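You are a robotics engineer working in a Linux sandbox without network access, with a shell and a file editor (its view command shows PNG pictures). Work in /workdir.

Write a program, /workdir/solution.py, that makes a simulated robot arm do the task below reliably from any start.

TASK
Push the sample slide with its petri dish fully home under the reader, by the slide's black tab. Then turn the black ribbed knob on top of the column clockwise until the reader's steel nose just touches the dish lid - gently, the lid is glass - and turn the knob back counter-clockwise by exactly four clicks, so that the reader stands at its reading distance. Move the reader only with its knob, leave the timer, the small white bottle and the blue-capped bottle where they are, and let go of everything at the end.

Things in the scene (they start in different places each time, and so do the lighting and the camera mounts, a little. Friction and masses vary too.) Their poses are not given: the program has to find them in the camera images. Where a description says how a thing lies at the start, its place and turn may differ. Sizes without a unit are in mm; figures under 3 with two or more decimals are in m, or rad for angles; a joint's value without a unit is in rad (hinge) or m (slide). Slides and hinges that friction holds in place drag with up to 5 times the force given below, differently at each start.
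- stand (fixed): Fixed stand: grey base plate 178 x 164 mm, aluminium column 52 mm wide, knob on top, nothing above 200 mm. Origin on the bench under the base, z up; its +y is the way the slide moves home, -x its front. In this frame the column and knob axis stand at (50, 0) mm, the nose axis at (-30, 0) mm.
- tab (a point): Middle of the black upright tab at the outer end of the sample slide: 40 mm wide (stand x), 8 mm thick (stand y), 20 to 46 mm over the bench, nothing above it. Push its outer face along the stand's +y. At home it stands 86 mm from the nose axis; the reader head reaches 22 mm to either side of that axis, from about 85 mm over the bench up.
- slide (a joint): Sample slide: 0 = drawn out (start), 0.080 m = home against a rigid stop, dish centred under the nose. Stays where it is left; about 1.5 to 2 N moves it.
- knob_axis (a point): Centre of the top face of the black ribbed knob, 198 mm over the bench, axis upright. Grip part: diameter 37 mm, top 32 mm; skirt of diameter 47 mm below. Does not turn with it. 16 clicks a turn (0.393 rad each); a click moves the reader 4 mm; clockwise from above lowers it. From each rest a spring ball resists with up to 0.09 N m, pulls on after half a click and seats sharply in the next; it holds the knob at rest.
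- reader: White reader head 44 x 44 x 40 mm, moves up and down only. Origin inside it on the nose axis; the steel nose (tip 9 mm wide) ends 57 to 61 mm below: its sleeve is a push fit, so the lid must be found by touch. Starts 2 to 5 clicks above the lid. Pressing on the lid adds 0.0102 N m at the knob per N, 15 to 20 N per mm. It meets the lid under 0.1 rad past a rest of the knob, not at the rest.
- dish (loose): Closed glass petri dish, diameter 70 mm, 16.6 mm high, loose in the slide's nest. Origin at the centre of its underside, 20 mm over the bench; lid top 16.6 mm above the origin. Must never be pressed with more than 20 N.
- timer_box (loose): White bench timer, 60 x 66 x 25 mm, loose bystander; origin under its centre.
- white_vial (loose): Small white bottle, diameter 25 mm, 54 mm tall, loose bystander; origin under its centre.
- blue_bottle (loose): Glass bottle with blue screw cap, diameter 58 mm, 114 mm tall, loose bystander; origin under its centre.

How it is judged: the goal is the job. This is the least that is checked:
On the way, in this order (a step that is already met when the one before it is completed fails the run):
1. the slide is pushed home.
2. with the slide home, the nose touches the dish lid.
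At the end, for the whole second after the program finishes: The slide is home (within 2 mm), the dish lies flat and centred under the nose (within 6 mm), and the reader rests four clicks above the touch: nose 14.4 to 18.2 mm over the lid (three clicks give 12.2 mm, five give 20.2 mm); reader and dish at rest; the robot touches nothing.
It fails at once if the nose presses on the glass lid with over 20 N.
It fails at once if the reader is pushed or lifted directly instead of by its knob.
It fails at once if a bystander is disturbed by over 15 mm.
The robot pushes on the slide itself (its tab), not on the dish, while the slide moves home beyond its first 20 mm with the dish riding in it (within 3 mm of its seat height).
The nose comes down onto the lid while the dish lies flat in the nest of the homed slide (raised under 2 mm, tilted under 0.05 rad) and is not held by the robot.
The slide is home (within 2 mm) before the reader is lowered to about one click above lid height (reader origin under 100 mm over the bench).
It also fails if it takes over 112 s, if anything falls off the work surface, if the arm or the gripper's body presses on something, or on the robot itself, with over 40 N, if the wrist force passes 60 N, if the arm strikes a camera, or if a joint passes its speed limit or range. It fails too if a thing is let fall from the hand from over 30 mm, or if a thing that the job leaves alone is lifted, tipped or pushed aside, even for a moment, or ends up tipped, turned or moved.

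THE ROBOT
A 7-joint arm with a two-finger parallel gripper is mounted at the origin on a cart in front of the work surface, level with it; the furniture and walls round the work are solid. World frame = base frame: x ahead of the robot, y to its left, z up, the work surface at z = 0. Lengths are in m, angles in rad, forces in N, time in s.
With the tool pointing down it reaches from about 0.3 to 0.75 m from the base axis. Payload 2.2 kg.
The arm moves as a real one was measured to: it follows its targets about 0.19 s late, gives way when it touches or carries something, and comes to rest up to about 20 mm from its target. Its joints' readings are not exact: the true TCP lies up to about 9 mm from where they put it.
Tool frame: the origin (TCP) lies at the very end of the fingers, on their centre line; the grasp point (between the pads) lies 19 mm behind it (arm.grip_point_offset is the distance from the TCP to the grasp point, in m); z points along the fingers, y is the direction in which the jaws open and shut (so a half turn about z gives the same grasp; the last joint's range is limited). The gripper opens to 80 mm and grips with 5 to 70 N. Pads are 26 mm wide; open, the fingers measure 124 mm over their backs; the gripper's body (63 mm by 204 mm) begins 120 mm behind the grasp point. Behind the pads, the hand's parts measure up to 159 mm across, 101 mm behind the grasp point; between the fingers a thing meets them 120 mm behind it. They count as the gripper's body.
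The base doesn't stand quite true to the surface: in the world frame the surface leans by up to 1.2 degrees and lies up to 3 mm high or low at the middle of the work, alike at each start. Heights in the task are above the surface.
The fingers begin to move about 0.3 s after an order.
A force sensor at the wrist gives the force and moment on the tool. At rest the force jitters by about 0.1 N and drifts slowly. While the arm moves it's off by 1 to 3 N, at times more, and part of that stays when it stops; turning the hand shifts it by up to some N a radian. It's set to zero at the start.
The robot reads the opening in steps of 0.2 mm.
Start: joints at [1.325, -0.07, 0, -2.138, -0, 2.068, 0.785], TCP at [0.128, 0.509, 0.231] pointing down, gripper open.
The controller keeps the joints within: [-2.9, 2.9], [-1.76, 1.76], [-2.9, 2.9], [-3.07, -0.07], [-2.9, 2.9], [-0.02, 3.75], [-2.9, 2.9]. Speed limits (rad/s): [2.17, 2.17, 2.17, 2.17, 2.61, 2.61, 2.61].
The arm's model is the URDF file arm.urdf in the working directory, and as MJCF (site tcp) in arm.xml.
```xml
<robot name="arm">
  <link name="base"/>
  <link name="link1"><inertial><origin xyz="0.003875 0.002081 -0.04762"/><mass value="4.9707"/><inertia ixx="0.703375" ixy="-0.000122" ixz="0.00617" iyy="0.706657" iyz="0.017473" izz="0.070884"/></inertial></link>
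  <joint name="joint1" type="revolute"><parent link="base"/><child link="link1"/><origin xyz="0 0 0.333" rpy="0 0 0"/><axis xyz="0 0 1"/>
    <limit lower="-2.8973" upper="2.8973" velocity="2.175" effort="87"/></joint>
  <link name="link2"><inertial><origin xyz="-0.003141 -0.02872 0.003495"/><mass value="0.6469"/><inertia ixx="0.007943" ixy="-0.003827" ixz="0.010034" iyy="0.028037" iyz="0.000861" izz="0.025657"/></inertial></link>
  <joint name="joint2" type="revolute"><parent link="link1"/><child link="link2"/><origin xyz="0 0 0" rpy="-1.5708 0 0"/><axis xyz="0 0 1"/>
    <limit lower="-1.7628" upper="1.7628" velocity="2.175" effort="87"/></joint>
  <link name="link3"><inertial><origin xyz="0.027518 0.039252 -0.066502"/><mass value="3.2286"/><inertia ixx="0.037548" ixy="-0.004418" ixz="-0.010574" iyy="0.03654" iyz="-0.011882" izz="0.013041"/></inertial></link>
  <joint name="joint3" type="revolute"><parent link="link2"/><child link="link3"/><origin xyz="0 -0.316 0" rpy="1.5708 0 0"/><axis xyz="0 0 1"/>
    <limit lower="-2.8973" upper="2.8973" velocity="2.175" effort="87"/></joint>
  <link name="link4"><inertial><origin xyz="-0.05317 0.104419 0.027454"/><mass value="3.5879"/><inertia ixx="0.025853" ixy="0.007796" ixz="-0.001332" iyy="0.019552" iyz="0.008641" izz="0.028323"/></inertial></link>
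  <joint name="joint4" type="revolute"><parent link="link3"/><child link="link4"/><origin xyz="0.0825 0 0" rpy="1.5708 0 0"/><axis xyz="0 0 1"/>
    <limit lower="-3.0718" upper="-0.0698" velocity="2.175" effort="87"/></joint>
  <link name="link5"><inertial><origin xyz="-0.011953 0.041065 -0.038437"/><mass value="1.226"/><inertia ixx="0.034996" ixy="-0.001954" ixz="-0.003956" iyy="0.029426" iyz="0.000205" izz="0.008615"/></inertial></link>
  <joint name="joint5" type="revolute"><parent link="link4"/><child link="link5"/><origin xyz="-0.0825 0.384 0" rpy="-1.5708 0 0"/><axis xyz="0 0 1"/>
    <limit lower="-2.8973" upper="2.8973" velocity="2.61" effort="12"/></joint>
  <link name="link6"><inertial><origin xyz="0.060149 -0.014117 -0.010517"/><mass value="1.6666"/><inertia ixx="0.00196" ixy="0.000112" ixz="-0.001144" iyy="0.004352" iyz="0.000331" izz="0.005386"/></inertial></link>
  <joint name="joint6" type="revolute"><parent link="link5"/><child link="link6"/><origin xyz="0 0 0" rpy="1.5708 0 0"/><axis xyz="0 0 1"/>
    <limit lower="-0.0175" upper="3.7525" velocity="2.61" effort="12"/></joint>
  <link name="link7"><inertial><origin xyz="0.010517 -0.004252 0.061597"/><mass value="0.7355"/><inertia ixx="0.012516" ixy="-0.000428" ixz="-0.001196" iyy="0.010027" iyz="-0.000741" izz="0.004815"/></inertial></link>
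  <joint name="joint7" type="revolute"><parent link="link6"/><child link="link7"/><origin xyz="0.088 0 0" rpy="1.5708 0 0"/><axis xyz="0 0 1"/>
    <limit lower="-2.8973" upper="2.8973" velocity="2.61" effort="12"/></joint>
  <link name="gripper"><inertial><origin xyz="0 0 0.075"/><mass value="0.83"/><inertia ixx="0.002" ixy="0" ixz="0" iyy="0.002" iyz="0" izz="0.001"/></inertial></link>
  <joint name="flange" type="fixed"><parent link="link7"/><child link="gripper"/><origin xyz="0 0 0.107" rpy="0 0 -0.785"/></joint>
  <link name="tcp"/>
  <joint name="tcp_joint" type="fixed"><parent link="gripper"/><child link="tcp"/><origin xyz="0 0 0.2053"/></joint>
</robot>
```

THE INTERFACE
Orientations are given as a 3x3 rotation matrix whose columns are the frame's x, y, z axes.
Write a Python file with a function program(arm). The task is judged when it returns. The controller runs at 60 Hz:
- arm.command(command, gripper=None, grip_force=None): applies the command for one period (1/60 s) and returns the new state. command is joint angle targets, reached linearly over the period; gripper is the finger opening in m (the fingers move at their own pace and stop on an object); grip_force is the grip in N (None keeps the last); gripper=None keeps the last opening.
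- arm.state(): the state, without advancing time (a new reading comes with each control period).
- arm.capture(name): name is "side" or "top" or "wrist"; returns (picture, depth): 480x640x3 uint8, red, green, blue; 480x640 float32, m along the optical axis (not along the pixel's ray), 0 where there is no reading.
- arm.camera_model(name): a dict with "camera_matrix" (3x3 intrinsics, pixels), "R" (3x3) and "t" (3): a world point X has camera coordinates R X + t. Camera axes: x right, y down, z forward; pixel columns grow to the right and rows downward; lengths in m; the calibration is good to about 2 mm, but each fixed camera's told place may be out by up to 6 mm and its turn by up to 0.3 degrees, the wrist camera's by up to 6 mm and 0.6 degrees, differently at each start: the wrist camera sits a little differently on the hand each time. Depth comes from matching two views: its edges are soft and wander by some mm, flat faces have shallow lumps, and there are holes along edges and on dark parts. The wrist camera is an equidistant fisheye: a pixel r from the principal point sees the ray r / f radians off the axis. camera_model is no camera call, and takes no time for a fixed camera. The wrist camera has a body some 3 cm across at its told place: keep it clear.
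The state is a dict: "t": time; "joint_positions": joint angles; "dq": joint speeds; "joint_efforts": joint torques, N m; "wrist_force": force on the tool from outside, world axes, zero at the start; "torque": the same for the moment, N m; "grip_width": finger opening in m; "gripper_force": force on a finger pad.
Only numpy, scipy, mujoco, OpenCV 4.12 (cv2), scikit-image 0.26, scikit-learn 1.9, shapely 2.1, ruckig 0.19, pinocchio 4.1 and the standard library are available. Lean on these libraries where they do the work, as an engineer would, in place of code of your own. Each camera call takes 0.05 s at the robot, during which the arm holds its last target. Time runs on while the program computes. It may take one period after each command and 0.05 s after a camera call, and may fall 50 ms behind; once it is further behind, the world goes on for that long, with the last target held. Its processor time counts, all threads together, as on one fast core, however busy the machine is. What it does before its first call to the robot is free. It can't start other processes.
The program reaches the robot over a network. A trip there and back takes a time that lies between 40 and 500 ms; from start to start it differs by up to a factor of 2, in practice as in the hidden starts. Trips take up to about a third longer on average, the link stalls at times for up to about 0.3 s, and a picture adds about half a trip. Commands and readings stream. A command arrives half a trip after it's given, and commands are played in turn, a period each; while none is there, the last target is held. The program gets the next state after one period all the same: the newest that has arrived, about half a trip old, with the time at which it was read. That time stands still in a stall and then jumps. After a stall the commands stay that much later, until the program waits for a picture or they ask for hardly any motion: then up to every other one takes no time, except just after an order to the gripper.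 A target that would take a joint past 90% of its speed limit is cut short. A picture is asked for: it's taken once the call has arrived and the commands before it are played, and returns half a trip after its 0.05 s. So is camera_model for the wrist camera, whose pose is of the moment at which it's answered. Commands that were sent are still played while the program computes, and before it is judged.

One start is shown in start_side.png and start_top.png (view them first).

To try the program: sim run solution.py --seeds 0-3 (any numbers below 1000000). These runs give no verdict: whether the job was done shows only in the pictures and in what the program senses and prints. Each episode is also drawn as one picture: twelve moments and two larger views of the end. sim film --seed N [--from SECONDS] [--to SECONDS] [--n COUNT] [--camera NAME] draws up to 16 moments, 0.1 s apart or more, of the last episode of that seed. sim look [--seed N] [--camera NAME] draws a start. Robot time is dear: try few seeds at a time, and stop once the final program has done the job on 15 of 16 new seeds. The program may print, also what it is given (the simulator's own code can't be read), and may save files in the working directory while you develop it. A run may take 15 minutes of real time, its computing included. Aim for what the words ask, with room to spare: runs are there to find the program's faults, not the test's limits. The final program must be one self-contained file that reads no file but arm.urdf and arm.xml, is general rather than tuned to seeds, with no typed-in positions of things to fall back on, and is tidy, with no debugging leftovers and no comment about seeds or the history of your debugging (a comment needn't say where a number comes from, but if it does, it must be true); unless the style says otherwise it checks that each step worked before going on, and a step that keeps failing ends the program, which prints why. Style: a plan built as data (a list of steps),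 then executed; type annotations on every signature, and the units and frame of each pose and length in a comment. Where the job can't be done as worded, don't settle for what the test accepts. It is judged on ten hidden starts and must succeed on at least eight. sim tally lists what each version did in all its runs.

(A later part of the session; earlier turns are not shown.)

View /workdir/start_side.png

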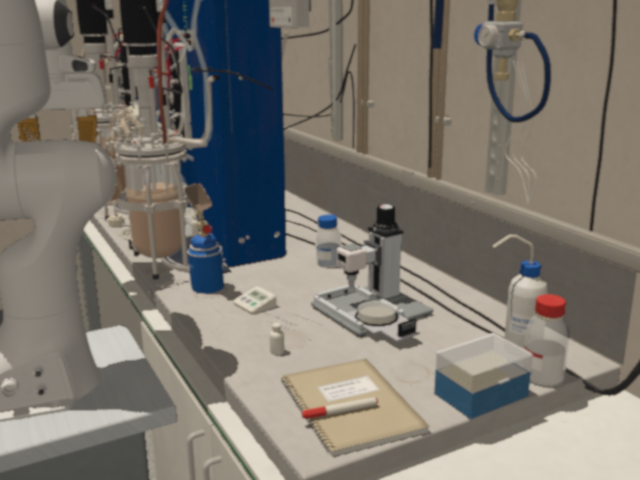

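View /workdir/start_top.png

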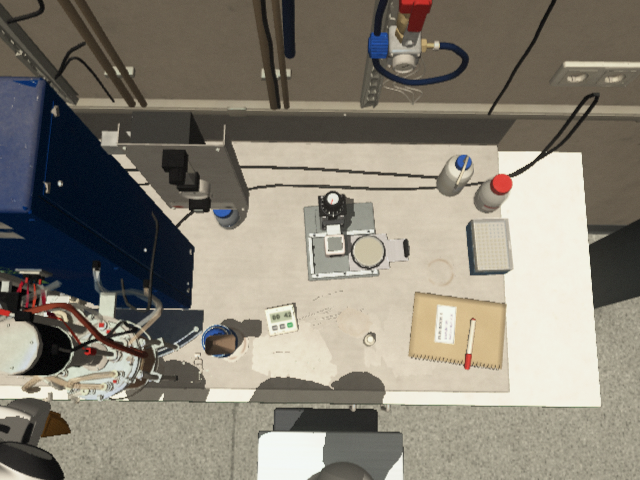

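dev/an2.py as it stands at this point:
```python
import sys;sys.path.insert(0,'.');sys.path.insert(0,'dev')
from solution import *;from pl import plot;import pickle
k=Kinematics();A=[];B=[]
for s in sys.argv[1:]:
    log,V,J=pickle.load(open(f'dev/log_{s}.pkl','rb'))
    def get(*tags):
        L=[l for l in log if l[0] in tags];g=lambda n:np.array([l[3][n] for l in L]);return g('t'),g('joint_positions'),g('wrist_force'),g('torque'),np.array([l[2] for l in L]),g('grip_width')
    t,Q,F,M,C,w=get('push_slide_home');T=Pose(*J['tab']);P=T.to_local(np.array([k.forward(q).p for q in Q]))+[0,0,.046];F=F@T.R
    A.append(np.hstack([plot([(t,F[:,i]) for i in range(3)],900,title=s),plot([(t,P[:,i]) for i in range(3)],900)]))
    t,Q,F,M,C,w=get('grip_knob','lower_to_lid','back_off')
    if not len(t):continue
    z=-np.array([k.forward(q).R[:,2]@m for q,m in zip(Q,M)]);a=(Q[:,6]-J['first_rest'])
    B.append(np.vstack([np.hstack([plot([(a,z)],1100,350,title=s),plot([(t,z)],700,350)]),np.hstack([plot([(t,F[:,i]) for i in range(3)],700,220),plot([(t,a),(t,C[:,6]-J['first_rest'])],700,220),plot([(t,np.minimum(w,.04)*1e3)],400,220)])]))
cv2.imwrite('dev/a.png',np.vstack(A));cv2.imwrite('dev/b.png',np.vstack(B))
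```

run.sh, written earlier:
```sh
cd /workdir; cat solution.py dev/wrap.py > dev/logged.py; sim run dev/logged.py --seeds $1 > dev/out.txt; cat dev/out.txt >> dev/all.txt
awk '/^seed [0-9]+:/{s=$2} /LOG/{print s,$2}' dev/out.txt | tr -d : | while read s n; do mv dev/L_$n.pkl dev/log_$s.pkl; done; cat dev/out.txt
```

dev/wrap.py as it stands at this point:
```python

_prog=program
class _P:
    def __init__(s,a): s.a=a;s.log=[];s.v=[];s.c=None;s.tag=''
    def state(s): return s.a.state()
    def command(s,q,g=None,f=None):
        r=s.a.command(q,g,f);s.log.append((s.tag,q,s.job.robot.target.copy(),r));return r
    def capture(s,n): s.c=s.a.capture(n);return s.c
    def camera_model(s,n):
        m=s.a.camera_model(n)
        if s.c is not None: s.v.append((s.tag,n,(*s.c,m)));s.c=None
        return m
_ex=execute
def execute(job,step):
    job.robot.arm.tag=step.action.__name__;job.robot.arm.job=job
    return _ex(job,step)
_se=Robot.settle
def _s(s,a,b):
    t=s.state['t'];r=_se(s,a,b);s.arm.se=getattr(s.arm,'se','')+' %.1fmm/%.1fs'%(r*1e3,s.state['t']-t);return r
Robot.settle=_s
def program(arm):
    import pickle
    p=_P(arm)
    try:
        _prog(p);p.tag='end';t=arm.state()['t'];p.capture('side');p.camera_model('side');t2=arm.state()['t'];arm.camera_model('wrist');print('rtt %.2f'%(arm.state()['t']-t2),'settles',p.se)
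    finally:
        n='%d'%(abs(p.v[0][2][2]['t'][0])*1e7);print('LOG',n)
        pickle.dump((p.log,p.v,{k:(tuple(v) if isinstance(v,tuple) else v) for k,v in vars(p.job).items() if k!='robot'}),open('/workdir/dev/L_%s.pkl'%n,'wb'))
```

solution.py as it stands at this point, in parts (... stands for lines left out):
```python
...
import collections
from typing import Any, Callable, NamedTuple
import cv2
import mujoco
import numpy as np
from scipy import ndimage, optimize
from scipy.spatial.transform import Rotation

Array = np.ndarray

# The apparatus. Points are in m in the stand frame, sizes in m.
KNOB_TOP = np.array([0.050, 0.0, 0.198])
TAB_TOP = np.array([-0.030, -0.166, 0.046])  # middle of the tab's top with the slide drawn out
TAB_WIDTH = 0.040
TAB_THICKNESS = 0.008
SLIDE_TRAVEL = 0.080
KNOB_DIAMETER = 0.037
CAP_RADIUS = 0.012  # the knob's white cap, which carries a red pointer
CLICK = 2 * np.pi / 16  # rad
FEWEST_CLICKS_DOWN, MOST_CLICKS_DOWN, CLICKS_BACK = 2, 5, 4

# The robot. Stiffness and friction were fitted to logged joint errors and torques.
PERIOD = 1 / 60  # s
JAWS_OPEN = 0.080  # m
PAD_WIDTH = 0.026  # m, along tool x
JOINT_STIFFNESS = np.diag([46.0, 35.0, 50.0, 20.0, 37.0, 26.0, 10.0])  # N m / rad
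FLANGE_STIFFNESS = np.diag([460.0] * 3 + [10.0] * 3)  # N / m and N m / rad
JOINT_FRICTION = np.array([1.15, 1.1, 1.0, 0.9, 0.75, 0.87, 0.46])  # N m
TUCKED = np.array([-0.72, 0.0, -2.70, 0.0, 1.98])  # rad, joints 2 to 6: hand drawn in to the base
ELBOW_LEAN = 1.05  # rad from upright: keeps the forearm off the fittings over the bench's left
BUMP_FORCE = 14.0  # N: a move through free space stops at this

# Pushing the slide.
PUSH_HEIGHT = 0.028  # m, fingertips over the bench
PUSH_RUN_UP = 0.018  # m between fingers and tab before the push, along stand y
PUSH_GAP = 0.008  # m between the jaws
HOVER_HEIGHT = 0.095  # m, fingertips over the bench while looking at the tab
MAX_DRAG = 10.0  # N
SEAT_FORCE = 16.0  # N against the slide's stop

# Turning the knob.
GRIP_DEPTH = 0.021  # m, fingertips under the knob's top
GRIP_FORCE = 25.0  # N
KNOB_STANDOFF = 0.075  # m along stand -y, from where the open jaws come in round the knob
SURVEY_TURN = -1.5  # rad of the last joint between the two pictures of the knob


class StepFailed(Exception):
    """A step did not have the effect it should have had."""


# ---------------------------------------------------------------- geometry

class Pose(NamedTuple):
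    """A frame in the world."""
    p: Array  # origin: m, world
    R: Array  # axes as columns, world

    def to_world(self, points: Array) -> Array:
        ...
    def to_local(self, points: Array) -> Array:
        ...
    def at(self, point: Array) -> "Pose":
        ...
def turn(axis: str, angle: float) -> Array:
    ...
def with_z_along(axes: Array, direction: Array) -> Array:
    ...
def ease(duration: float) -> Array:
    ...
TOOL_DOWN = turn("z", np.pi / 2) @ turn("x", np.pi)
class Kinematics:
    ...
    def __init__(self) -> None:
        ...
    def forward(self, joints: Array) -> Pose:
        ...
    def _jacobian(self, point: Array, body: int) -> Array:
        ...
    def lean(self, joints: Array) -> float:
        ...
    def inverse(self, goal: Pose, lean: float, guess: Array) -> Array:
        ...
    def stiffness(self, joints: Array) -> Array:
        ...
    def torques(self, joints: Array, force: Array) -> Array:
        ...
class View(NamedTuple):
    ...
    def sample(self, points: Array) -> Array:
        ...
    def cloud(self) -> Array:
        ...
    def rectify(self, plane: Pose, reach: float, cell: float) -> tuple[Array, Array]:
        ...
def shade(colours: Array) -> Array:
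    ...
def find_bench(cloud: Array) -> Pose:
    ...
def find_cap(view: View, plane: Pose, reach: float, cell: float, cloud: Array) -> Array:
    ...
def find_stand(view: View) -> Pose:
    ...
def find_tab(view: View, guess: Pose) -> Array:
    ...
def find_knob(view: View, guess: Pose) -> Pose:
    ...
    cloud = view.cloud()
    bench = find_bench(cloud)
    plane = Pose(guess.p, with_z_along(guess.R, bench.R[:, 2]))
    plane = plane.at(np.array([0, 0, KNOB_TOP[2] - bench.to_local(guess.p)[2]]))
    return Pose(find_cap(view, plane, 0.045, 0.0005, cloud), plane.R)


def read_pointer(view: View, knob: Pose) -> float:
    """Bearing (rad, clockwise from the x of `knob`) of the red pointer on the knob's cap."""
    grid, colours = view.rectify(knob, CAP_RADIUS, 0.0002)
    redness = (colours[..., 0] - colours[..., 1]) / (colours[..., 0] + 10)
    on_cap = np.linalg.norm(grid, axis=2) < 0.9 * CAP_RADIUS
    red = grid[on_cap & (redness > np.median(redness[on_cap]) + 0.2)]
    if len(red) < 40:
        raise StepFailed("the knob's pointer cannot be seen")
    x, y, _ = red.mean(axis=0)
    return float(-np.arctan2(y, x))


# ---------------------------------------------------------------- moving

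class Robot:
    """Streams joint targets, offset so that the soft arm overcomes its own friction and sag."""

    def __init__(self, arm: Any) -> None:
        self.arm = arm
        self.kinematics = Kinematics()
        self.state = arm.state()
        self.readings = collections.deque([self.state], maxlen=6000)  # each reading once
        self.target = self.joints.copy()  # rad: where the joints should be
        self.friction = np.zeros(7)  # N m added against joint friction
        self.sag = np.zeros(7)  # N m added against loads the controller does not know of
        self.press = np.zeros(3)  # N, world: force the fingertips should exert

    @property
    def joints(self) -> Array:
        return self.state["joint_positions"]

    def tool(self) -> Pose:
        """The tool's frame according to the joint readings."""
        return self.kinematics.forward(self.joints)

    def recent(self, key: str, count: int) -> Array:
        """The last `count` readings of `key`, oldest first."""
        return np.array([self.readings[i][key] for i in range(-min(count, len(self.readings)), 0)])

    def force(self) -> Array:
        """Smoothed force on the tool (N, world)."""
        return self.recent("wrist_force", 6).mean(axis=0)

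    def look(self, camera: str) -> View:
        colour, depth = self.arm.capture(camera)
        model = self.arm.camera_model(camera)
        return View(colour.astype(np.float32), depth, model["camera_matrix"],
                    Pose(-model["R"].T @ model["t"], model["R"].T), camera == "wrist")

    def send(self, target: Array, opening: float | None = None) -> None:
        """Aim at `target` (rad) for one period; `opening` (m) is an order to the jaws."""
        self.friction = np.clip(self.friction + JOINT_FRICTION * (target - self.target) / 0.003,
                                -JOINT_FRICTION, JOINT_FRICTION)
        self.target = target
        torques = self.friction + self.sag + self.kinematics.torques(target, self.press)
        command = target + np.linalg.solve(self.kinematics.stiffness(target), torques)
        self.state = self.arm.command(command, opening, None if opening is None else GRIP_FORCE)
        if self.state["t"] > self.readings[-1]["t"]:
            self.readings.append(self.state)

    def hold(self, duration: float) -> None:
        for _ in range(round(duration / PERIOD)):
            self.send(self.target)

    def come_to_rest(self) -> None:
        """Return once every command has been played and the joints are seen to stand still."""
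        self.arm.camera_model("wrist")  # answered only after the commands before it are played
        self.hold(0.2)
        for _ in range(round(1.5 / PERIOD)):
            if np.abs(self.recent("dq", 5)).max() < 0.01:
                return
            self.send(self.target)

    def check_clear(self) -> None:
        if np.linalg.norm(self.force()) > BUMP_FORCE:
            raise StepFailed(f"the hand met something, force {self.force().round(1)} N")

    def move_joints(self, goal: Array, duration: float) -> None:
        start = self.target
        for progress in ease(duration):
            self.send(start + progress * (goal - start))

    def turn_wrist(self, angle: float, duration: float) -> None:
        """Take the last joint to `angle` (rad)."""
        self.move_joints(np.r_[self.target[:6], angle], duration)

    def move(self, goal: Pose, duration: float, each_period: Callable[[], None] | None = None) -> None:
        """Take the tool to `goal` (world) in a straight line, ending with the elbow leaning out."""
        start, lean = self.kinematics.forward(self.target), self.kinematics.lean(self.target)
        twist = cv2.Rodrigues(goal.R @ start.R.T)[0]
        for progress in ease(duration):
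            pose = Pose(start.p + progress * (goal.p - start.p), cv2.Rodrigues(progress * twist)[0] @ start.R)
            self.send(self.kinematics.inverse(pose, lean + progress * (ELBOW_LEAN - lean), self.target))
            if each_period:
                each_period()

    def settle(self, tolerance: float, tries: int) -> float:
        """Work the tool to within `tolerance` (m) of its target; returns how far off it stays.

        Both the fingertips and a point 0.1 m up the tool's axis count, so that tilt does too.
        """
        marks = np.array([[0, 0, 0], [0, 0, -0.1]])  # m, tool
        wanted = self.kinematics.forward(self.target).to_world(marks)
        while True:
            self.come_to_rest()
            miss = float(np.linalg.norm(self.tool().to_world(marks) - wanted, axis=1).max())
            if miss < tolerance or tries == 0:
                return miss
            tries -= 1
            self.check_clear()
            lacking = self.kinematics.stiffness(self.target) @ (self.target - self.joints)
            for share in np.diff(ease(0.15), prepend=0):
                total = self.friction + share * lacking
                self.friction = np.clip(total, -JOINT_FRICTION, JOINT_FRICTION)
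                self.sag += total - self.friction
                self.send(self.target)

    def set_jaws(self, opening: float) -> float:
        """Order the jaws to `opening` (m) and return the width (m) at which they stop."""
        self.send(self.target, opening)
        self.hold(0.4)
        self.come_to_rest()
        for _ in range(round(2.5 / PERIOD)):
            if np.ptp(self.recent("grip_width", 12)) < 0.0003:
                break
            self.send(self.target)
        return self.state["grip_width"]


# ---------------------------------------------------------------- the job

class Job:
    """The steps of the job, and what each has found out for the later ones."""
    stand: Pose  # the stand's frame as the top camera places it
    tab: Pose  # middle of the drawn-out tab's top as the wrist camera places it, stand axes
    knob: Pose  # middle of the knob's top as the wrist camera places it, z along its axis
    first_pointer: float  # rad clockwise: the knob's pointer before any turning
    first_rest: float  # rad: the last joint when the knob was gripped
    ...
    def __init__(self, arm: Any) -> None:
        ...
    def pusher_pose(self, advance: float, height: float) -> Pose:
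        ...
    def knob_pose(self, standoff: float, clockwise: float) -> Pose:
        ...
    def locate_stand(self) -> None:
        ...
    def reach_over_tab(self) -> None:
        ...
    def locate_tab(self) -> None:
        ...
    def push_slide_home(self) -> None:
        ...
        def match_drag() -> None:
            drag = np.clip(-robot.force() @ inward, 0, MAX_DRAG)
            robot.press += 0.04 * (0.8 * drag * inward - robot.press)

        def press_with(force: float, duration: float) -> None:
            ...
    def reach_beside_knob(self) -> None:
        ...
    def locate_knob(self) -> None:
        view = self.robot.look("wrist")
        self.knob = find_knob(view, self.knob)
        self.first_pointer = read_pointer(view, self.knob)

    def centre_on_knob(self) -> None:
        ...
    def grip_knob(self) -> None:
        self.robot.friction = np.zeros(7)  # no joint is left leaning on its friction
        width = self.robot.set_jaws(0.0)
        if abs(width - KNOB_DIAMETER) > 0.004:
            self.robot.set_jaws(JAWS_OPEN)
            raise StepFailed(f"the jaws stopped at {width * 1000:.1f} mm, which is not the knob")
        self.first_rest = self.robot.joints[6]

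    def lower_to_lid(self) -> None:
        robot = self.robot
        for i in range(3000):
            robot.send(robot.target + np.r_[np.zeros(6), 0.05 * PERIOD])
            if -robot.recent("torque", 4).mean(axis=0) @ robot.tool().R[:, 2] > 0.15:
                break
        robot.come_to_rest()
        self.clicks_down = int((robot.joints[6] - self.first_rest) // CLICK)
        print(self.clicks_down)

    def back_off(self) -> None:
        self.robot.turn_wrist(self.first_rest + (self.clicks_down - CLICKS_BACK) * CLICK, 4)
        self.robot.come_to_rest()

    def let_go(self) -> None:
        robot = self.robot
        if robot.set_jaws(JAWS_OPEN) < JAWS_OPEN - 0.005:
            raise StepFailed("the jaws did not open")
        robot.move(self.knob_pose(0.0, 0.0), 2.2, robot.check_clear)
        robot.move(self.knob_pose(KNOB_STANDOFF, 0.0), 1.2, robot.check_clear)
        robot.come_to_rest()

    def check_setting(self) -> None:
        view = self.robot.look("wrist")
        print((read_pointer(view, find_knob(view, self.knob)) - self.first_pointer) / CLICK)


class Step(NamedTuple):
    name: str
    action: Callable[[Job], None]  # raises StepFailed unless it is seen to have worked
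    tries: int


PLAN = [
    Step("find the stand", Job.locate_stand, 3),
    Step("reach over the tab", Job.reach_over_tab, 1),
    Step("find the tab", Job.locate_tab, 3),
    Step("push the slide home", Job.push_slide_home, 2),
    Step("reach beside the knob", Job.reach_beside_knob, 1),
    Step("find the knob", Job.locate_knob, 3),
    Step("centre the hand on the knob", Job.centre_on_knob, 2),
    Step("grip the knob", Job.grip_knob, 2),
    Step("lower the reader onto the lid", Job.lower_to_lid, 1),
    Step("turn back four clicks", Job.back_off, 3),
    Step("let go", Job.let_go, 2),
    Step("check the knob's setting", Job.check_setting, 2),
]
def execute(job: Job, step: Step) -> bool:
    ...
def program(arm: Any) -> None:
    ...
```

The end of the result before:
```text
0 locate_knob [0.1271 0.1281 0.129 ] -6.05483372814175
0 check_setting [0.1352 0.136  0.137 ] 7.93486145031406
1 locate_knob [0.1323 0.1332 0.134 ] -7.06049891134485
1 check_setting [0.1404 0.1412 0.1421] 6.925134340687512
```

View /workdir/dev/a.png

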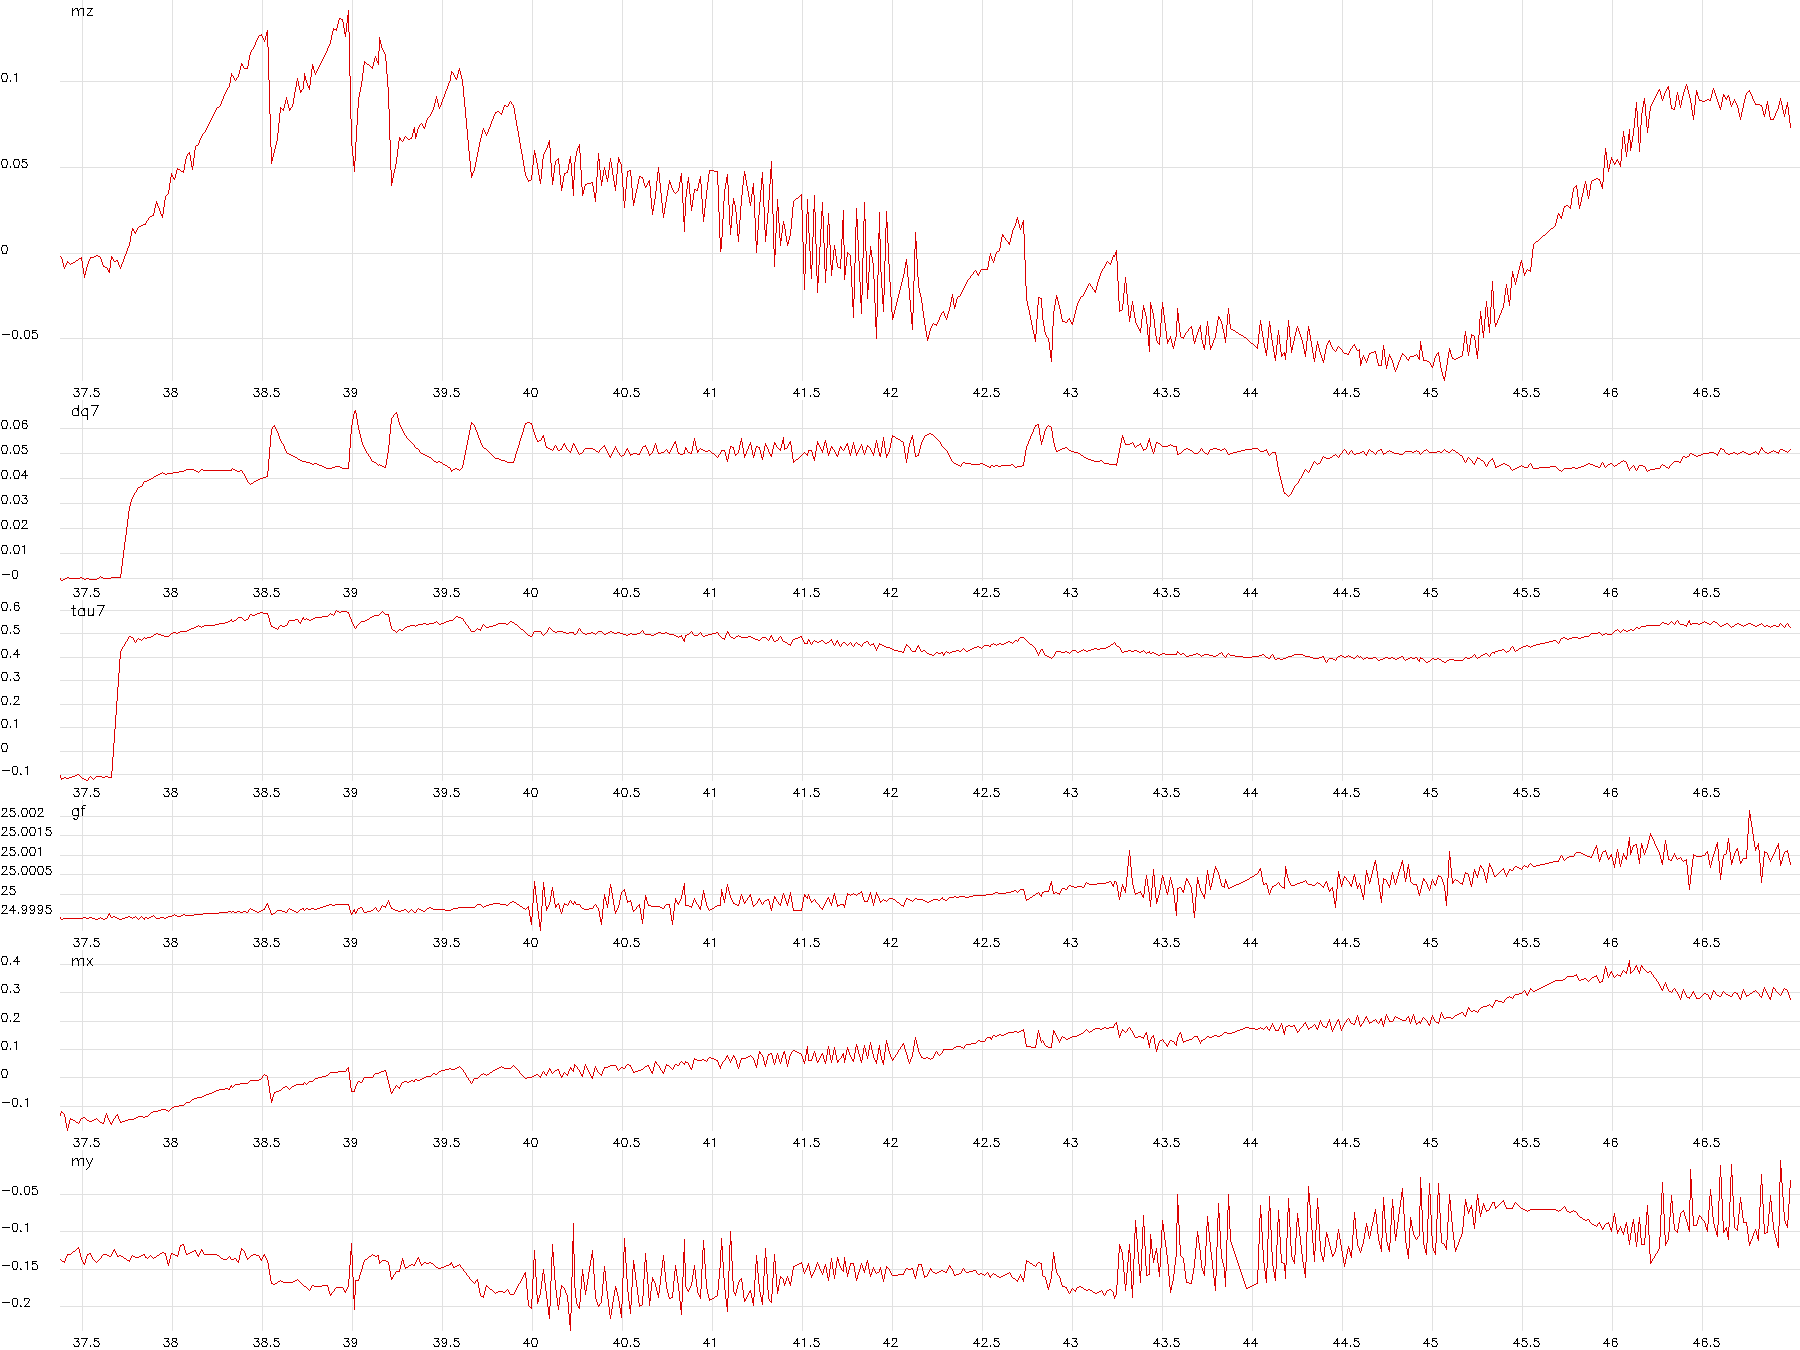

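```bash
cd /workdir; python3 - <<'E'
s=open('solution.py').read()
s=s.replace('''            if -robot.recent("torque", 4).mean(axis=0) @ robot.tool().R[:, 2] > 0.15:
''','''            ph = (robot.joints[6] - self.first_rest) % CLICK
            if 0.04 < ph < 0.3 and np.min(-robot.recent("torque", 12) @ robot.tool().R[:, 2]) - 0.01 - 0.085 * np.cos(8 * ph) > 0.075:
''')
open('solution.py','w').write(s)
E
sed -i 's/^GRIP_FORCE = .*/GRIP_FORCE = 12.0  # N/' solution.py; bash dev/run.sh 0 | grep -v done; sed -i 's/^GRIP_FORCE = .*/GRIP_FORCE = 45.0  # N/' solution.py; bash dev/run.sh 1 | grep -v done; python3 dev/an2.py 0 1
```

View /workdir/dev/b.png

```text
seed 0: ran (75.66 s, 0.08 s of it while the program computed)
  peaks (forces smoothed over 0.04 s; joint_speed as a share of its limit): {'wrist_N': 14.37, 'joint_speed': 0.69}
  printed:
    the slide moved 80.5 mm and stood against 14.3 N
    3
    -0.9922077064218553
    rtt 0.21 settles  3.1mm/1.9s 3.7mm/1.6s 5.4mm/0.8s 1.6mm/4.6s
    LOG 421537
seed 0 drawn, picture: /workdir/pics/film_28_0.png
1 run
seed 1: ran (81.54 s, 0.12 s of it while the program computed)
  peaks (forces smoothed over 0.04 s; joint_speed as a share of its limit): {'wrist_N': 12.65, 'joint_speed': 0.69}
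  printed:
    the slide moved 80.0 mm and stood against 12.4 N
    4
    -0.0070758742185602986
    rtt 0.23 settles  2.9mm/1.8s 3.5mm/1.6s 4.6mm/0.6s 1.1mm/4.0s
    LOG 320633
seed 1 drawn, picture: /workdir/pics/film_29_1.png
1 run
```

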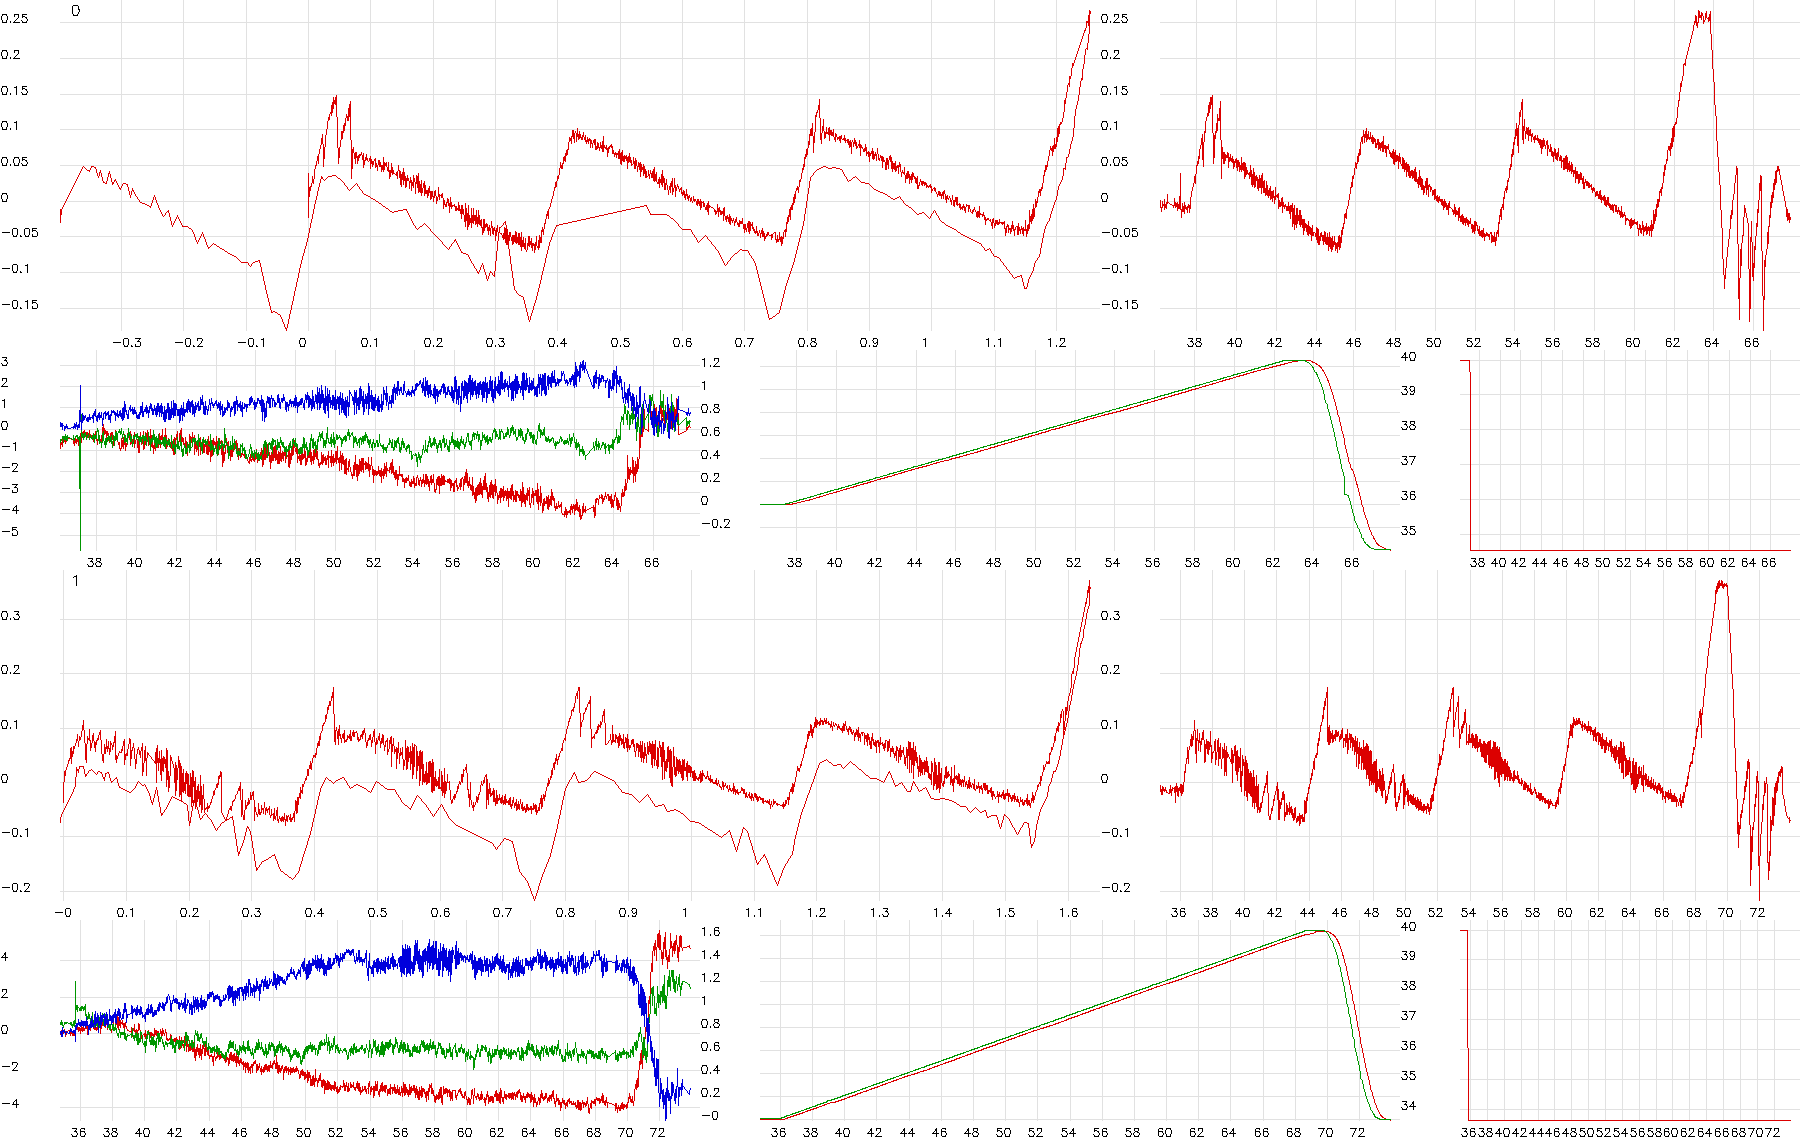

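```bash
cd /workdir; python3 - <<'E'
s=open('solution.py').read()
def rep(a,b):
    global s
    assert s.count(a)==1,a
    s=s.replace(a,b)
def between(a,b,new):
    global s
    i=s.index(a);j=s.index(b,i);s=s[:i]+new+s[j:]
rep("GRIP_FORCE = 45.0  # N","GRIP_FORCE = 10.0  # N: a light grip makes the touch on the lid softer")
rep("SEAT_FORCE = 16.0  # N against the slide's stop","SEAT_FORCE = 19.0  # N asked for against the slide's stop; the joints' friction takes some")
rep('''TAB_WIDTH = 0.040
''','''LID_TOP = np.array([-0.030, 0.0, 0.0366])  # on the nose's axis, with the slide home
NOSE_REACH = np.array([0.077, 0.081])  # least and most, from the reader head's top to the nose's tip
TAB_WIDTH = 0.040
''')
rep('''pictures of the knob
''','''pictures of the knob

# Feeling for the lid. Angles are in rad clockwise past a rest, torques in N m above the knob's drag.
HEIGHT_DOUBT = 0.0015  # m allowed either way on the reader's height as seen
FEEL_FROM, FEEL_TO = 0.025, 0.17
LID_TORQUE = 0.175  # above the spring ball's 0.09 and the catches it gives as it leaves a rest
TORQUE_CEILING = 0.21  # no nudge is big enough to pass this: about 12 N on the lid
TORQUE_SLOPE = 4.5  # N m / rad: upper bound on the rise of torque with the hand's turn
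''')
rep('''def read_pointer(''','''def lid_clicks(view: View, knob: Pose) -> range:
    """The numbers of clicks down after which the reader, as high as it is seen, may meet the lid."""
    points = knob.to_local(view.cloud()) + KNOB_TOP - LID_TOP  # m from the lid's centre, stand axes
    heights = points[np.abs(points[:, :2]).max(axis=1) < 0.012, 2]
    if len(heights) < 30:
        raise StepFailed("the reader's head cannot be seen")
    gaps = np.median(heights) - NOSE_REACH + [HEIGHT_DOUBT, -HEIGHT_DOUBT]  # m, most and least
    most, fewest = gaps / CLICK_TRAVEL
    clicks = range(max(0, int(np.ceil(fewest))), int(most) + 1)
    if not clicks:
        raise StepFailed("the reader's height makes no sense")
    return clicks


def read_pointer(''')
rep("FEWEST_CLICKS_DOWN, MOST_CLICKS_DOWN, CLICKS_BACK = 2, 5, 4","CLICK_TRAVEL = 0.004  # of the reader\nCLICKS_BACK = 4")
between("            lacking = self","    def set_jaws",'''            error = self.target - self.joints
            leaning = self.friction * np.sign(error) > 0.9 * JOINT_FRICTION  # friction already made up for
            self.sag += 0.8 * self.kinematics.stiffness(self.target) @ (error * leaning)
            self._lean_on_friction(0.7 * error)
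            self.hold(0.1)

''')
rep('''        self.friction = np.clip(self.friction + JOINT_FRICTION * (target - self.target) / 0.003,
                                -JOINT_FRICTION, JOINT_FRICTION)
''','''        self._lean_on_friction(target - self.target)
''')
rep('''    def send(self''','''    def _lean_on_friction(self, motion: Array) -> None:
        """Shift the friction torques the way the joints should move; 0.003 rad builds them up fully."""
        self.friction = np.clip(self.friction + JOINT_FRICTION * motion / 0.003, -JOINT_FRICTION, JOINT_FRICTION)

    def send(self''')
rep("0.04 * (0.8 * drag * inward","0.04 * (drag * inward")
rep('''    first_rest: float''','''    lid_clicks: range  # clicks down after which the lid may be met
    first_rest: float''')
rep('''        self.first_pointer = read_pointer(view, self.knob)
''','''        self.first_pointer = read_pointer(view, self.knob)
        self.lid_clicks = lid_clicks(view, self.knob)
''')
between("    def lower_to_lid","    def let_go",'''    def knob_torques(self, count: int) -> Array:
        """The last `count` readings of the torque (N m) with which the knob resists a clockwise turn."""
        return -self.robot.recent("torque", count) @ self.robot.tool().R[:, 2]

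    def clicks_seen(self) -> float:
        """How many clicks clockwise of its first rest the knob's pointer stands."""
        view = self.robot.look("wrist")
        turned = read_pointer(view, find_knob(view, self.knob)) - self.first_pointer
        return ((turned + np.pi) % (2 * np.pi) - np.pi) / CLICK

    def turn_to_rest(self, clicks: int) -> None:
        """Turn to the rest `clicks` clockwise of the first, and see that the knob came along."""
        robot, angle = self.robot, self.first_rest + clicks * CLICK
        robot.turn_wrist(angle, 0.8 + 2.0 * abs(angle - robot.target[6]))
        robot.come_to_rest()
        behind = clicks - self.clicks_seen()
        if abs(behind) > 0.3:
            self.first_rest += behind * CLICK
            raise StepFailed(f"the knob slipped in the grip by {behind:.2f} clicks")

    def knob_drag(self) -> float:
        """Mean torque (N m) over the last whole click down, in which the spring ball's cancels."""
        count = len(self.robot.readings)
        angles = self.robot.recent("joint_positions", count)[:, 6]
        since = np.flatnonzero(angles < angles[-1] - CLICK).max(initial=0)
        return float(np.trapezoid(self.knob_torques(count)[since:], angles[since:]) / CLICK)

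    def feel_for_lid(self) -> bool:
        """Nudge the knob on from a rest until the lid resists or the ball is nearly over its hump.

        The torque is read at a standstill after each nudge, so a slow link cannot cause an overshoot.
        """
        robot, rest, drag = self.robot, self.robot.target[6], self.knob_drag()
        past = FEEL_FROM
        while past < FEEL_TO:
            robot.turn_wrist(rest + past, 0.25)
            robot.come_to_rest()
            robot.hold(0.1)
            torque = self.knob_torques(6).mean() - drag
            if torque > LID_TORQUE:
                print(f"the lid resists: {torque:.3f} N m at {past:.3f} rad past the rest")
                return True
            past += min(0.03, (TORQUE_CEILING - torque) / TORQUE_SLOPE)
        return False

    def lower_to_lid(self) -> None:
        for clicks in self.lid_clicks:
            self.turn_to_rest(clicks)
            if self.feel_for_lid():
                self.clicks_down = clicks
                return
        raise StepFailed(f"the lid was not felt after {list(self.lid_clicks)} clicks")

    def back_off(self) -> None:
        self.turn_to_rest(self.clicks_down - CLICKS_BACK)

''')
between("    def check_setting","\n\nclass Step(",'''    def check_setting(self) -> None:
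        back = self.clicks_down - self.clicks_seen()
        report = f"the knob went {self.clicks_down} clicks down and stands {back:.2f} clicks back"
        if abs(back - CLICKS_BACK) > 0.3:
            raise StepFailed(report)
        print(report)
''')
rep("abs(width - KNOB_DIAMETER) > 0.004","abs(width - KNOB_DIAMETER) > 0.006")
open('solution.py','w').write(s)
w=open('dev/wrap.py').read()
w=w.replace("def program(arm):","""_kd=Job.knob_drag
def _k(s):
    r=_kd(s);print('drag %.3f'%r,list(s.lid_clicks));return r
Job.knob_drag=_k
_cs=Job.clicks_seen
def _c(s):
    r=_cs(s);s.robot.arm.se+=' seen%.2f'%r;return r
Job.clicks_seen=_c
def program(arm):""")
open('dev/wrap.py','w').write(w)
E
bash dev/run.sh 12,16,19 | grep -v -e done -e LOG -e drawn; python3 dev/an2.py 12 16 19
```

View /workdir/dev/b.png

```text
seed 12: ran (55.97 s, 0.17 s of it while the program computed)
  peaks (forces smoothed over 0.04 s; joint_speed as a share of its limit): {'wrist_N': 17.37, 'joint_speed': 0.73}
  printed:
    the slide moved 80.5 mm and stood against 17.4 N
    drag 0.040 [2, 3]
    the lid resists: 0.190 N m at 0.077 rad past the rest
    the knob went 2 clicks down and stands 3.98 clicks back
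    rtt 0.21 settles  0.4mm/1.9s 1.9mm/1.9s 5.3mm/0.7s 0.6mm/4.3s seen2.11 seen-1.87 seen-1.98
seed 16: ran (56.42 s, 0.16 s of it while the program computed)
  peaks (forces smoothed over 0.04 s; joint_speed as a share of its limit): {'wrist_N': 16.45, 'joint_speed': 0.77}
  printed:
    the slide moved 80.0 mm and stood against 16.6 N
    drag 0.050 [4, 5]
    the lid resists: 0.178 N m at 0.075 rad past the rest
    the knob went 4 clicks down and stands 4.02 clicks back
    rtt 0.17 settles  1.3mm/2.1s 3.1mm/1.6s 5.0mm/0.7s 1.8mm/3.8s seen4.05 seen0.08 seen-0.02
seed 19: ran (52.25 s, 0.15 s of it while the program computed)
  peaks (forces smoothed over 0.04 s; joint_speed as a share of its limit): {'wrist_N': 17.1, 'joint_speed': 0.74}
  printed:
    the slide moved 80.5 mm and stood against 16.9 N
    drag 0.022 [2, 3]
    the lid resists: 0.203 N m at 0.085 rad past the rest
    the knob went 2 clicks down and stands 3.97 clicks back
    rtt 0.14 settles  0.2mm/1.9s 2.3mm/1.1s 5.9mm/0.6s 0.7mm/3.5s seen2.16 seen-1.86 seen-1.97
3 run
```

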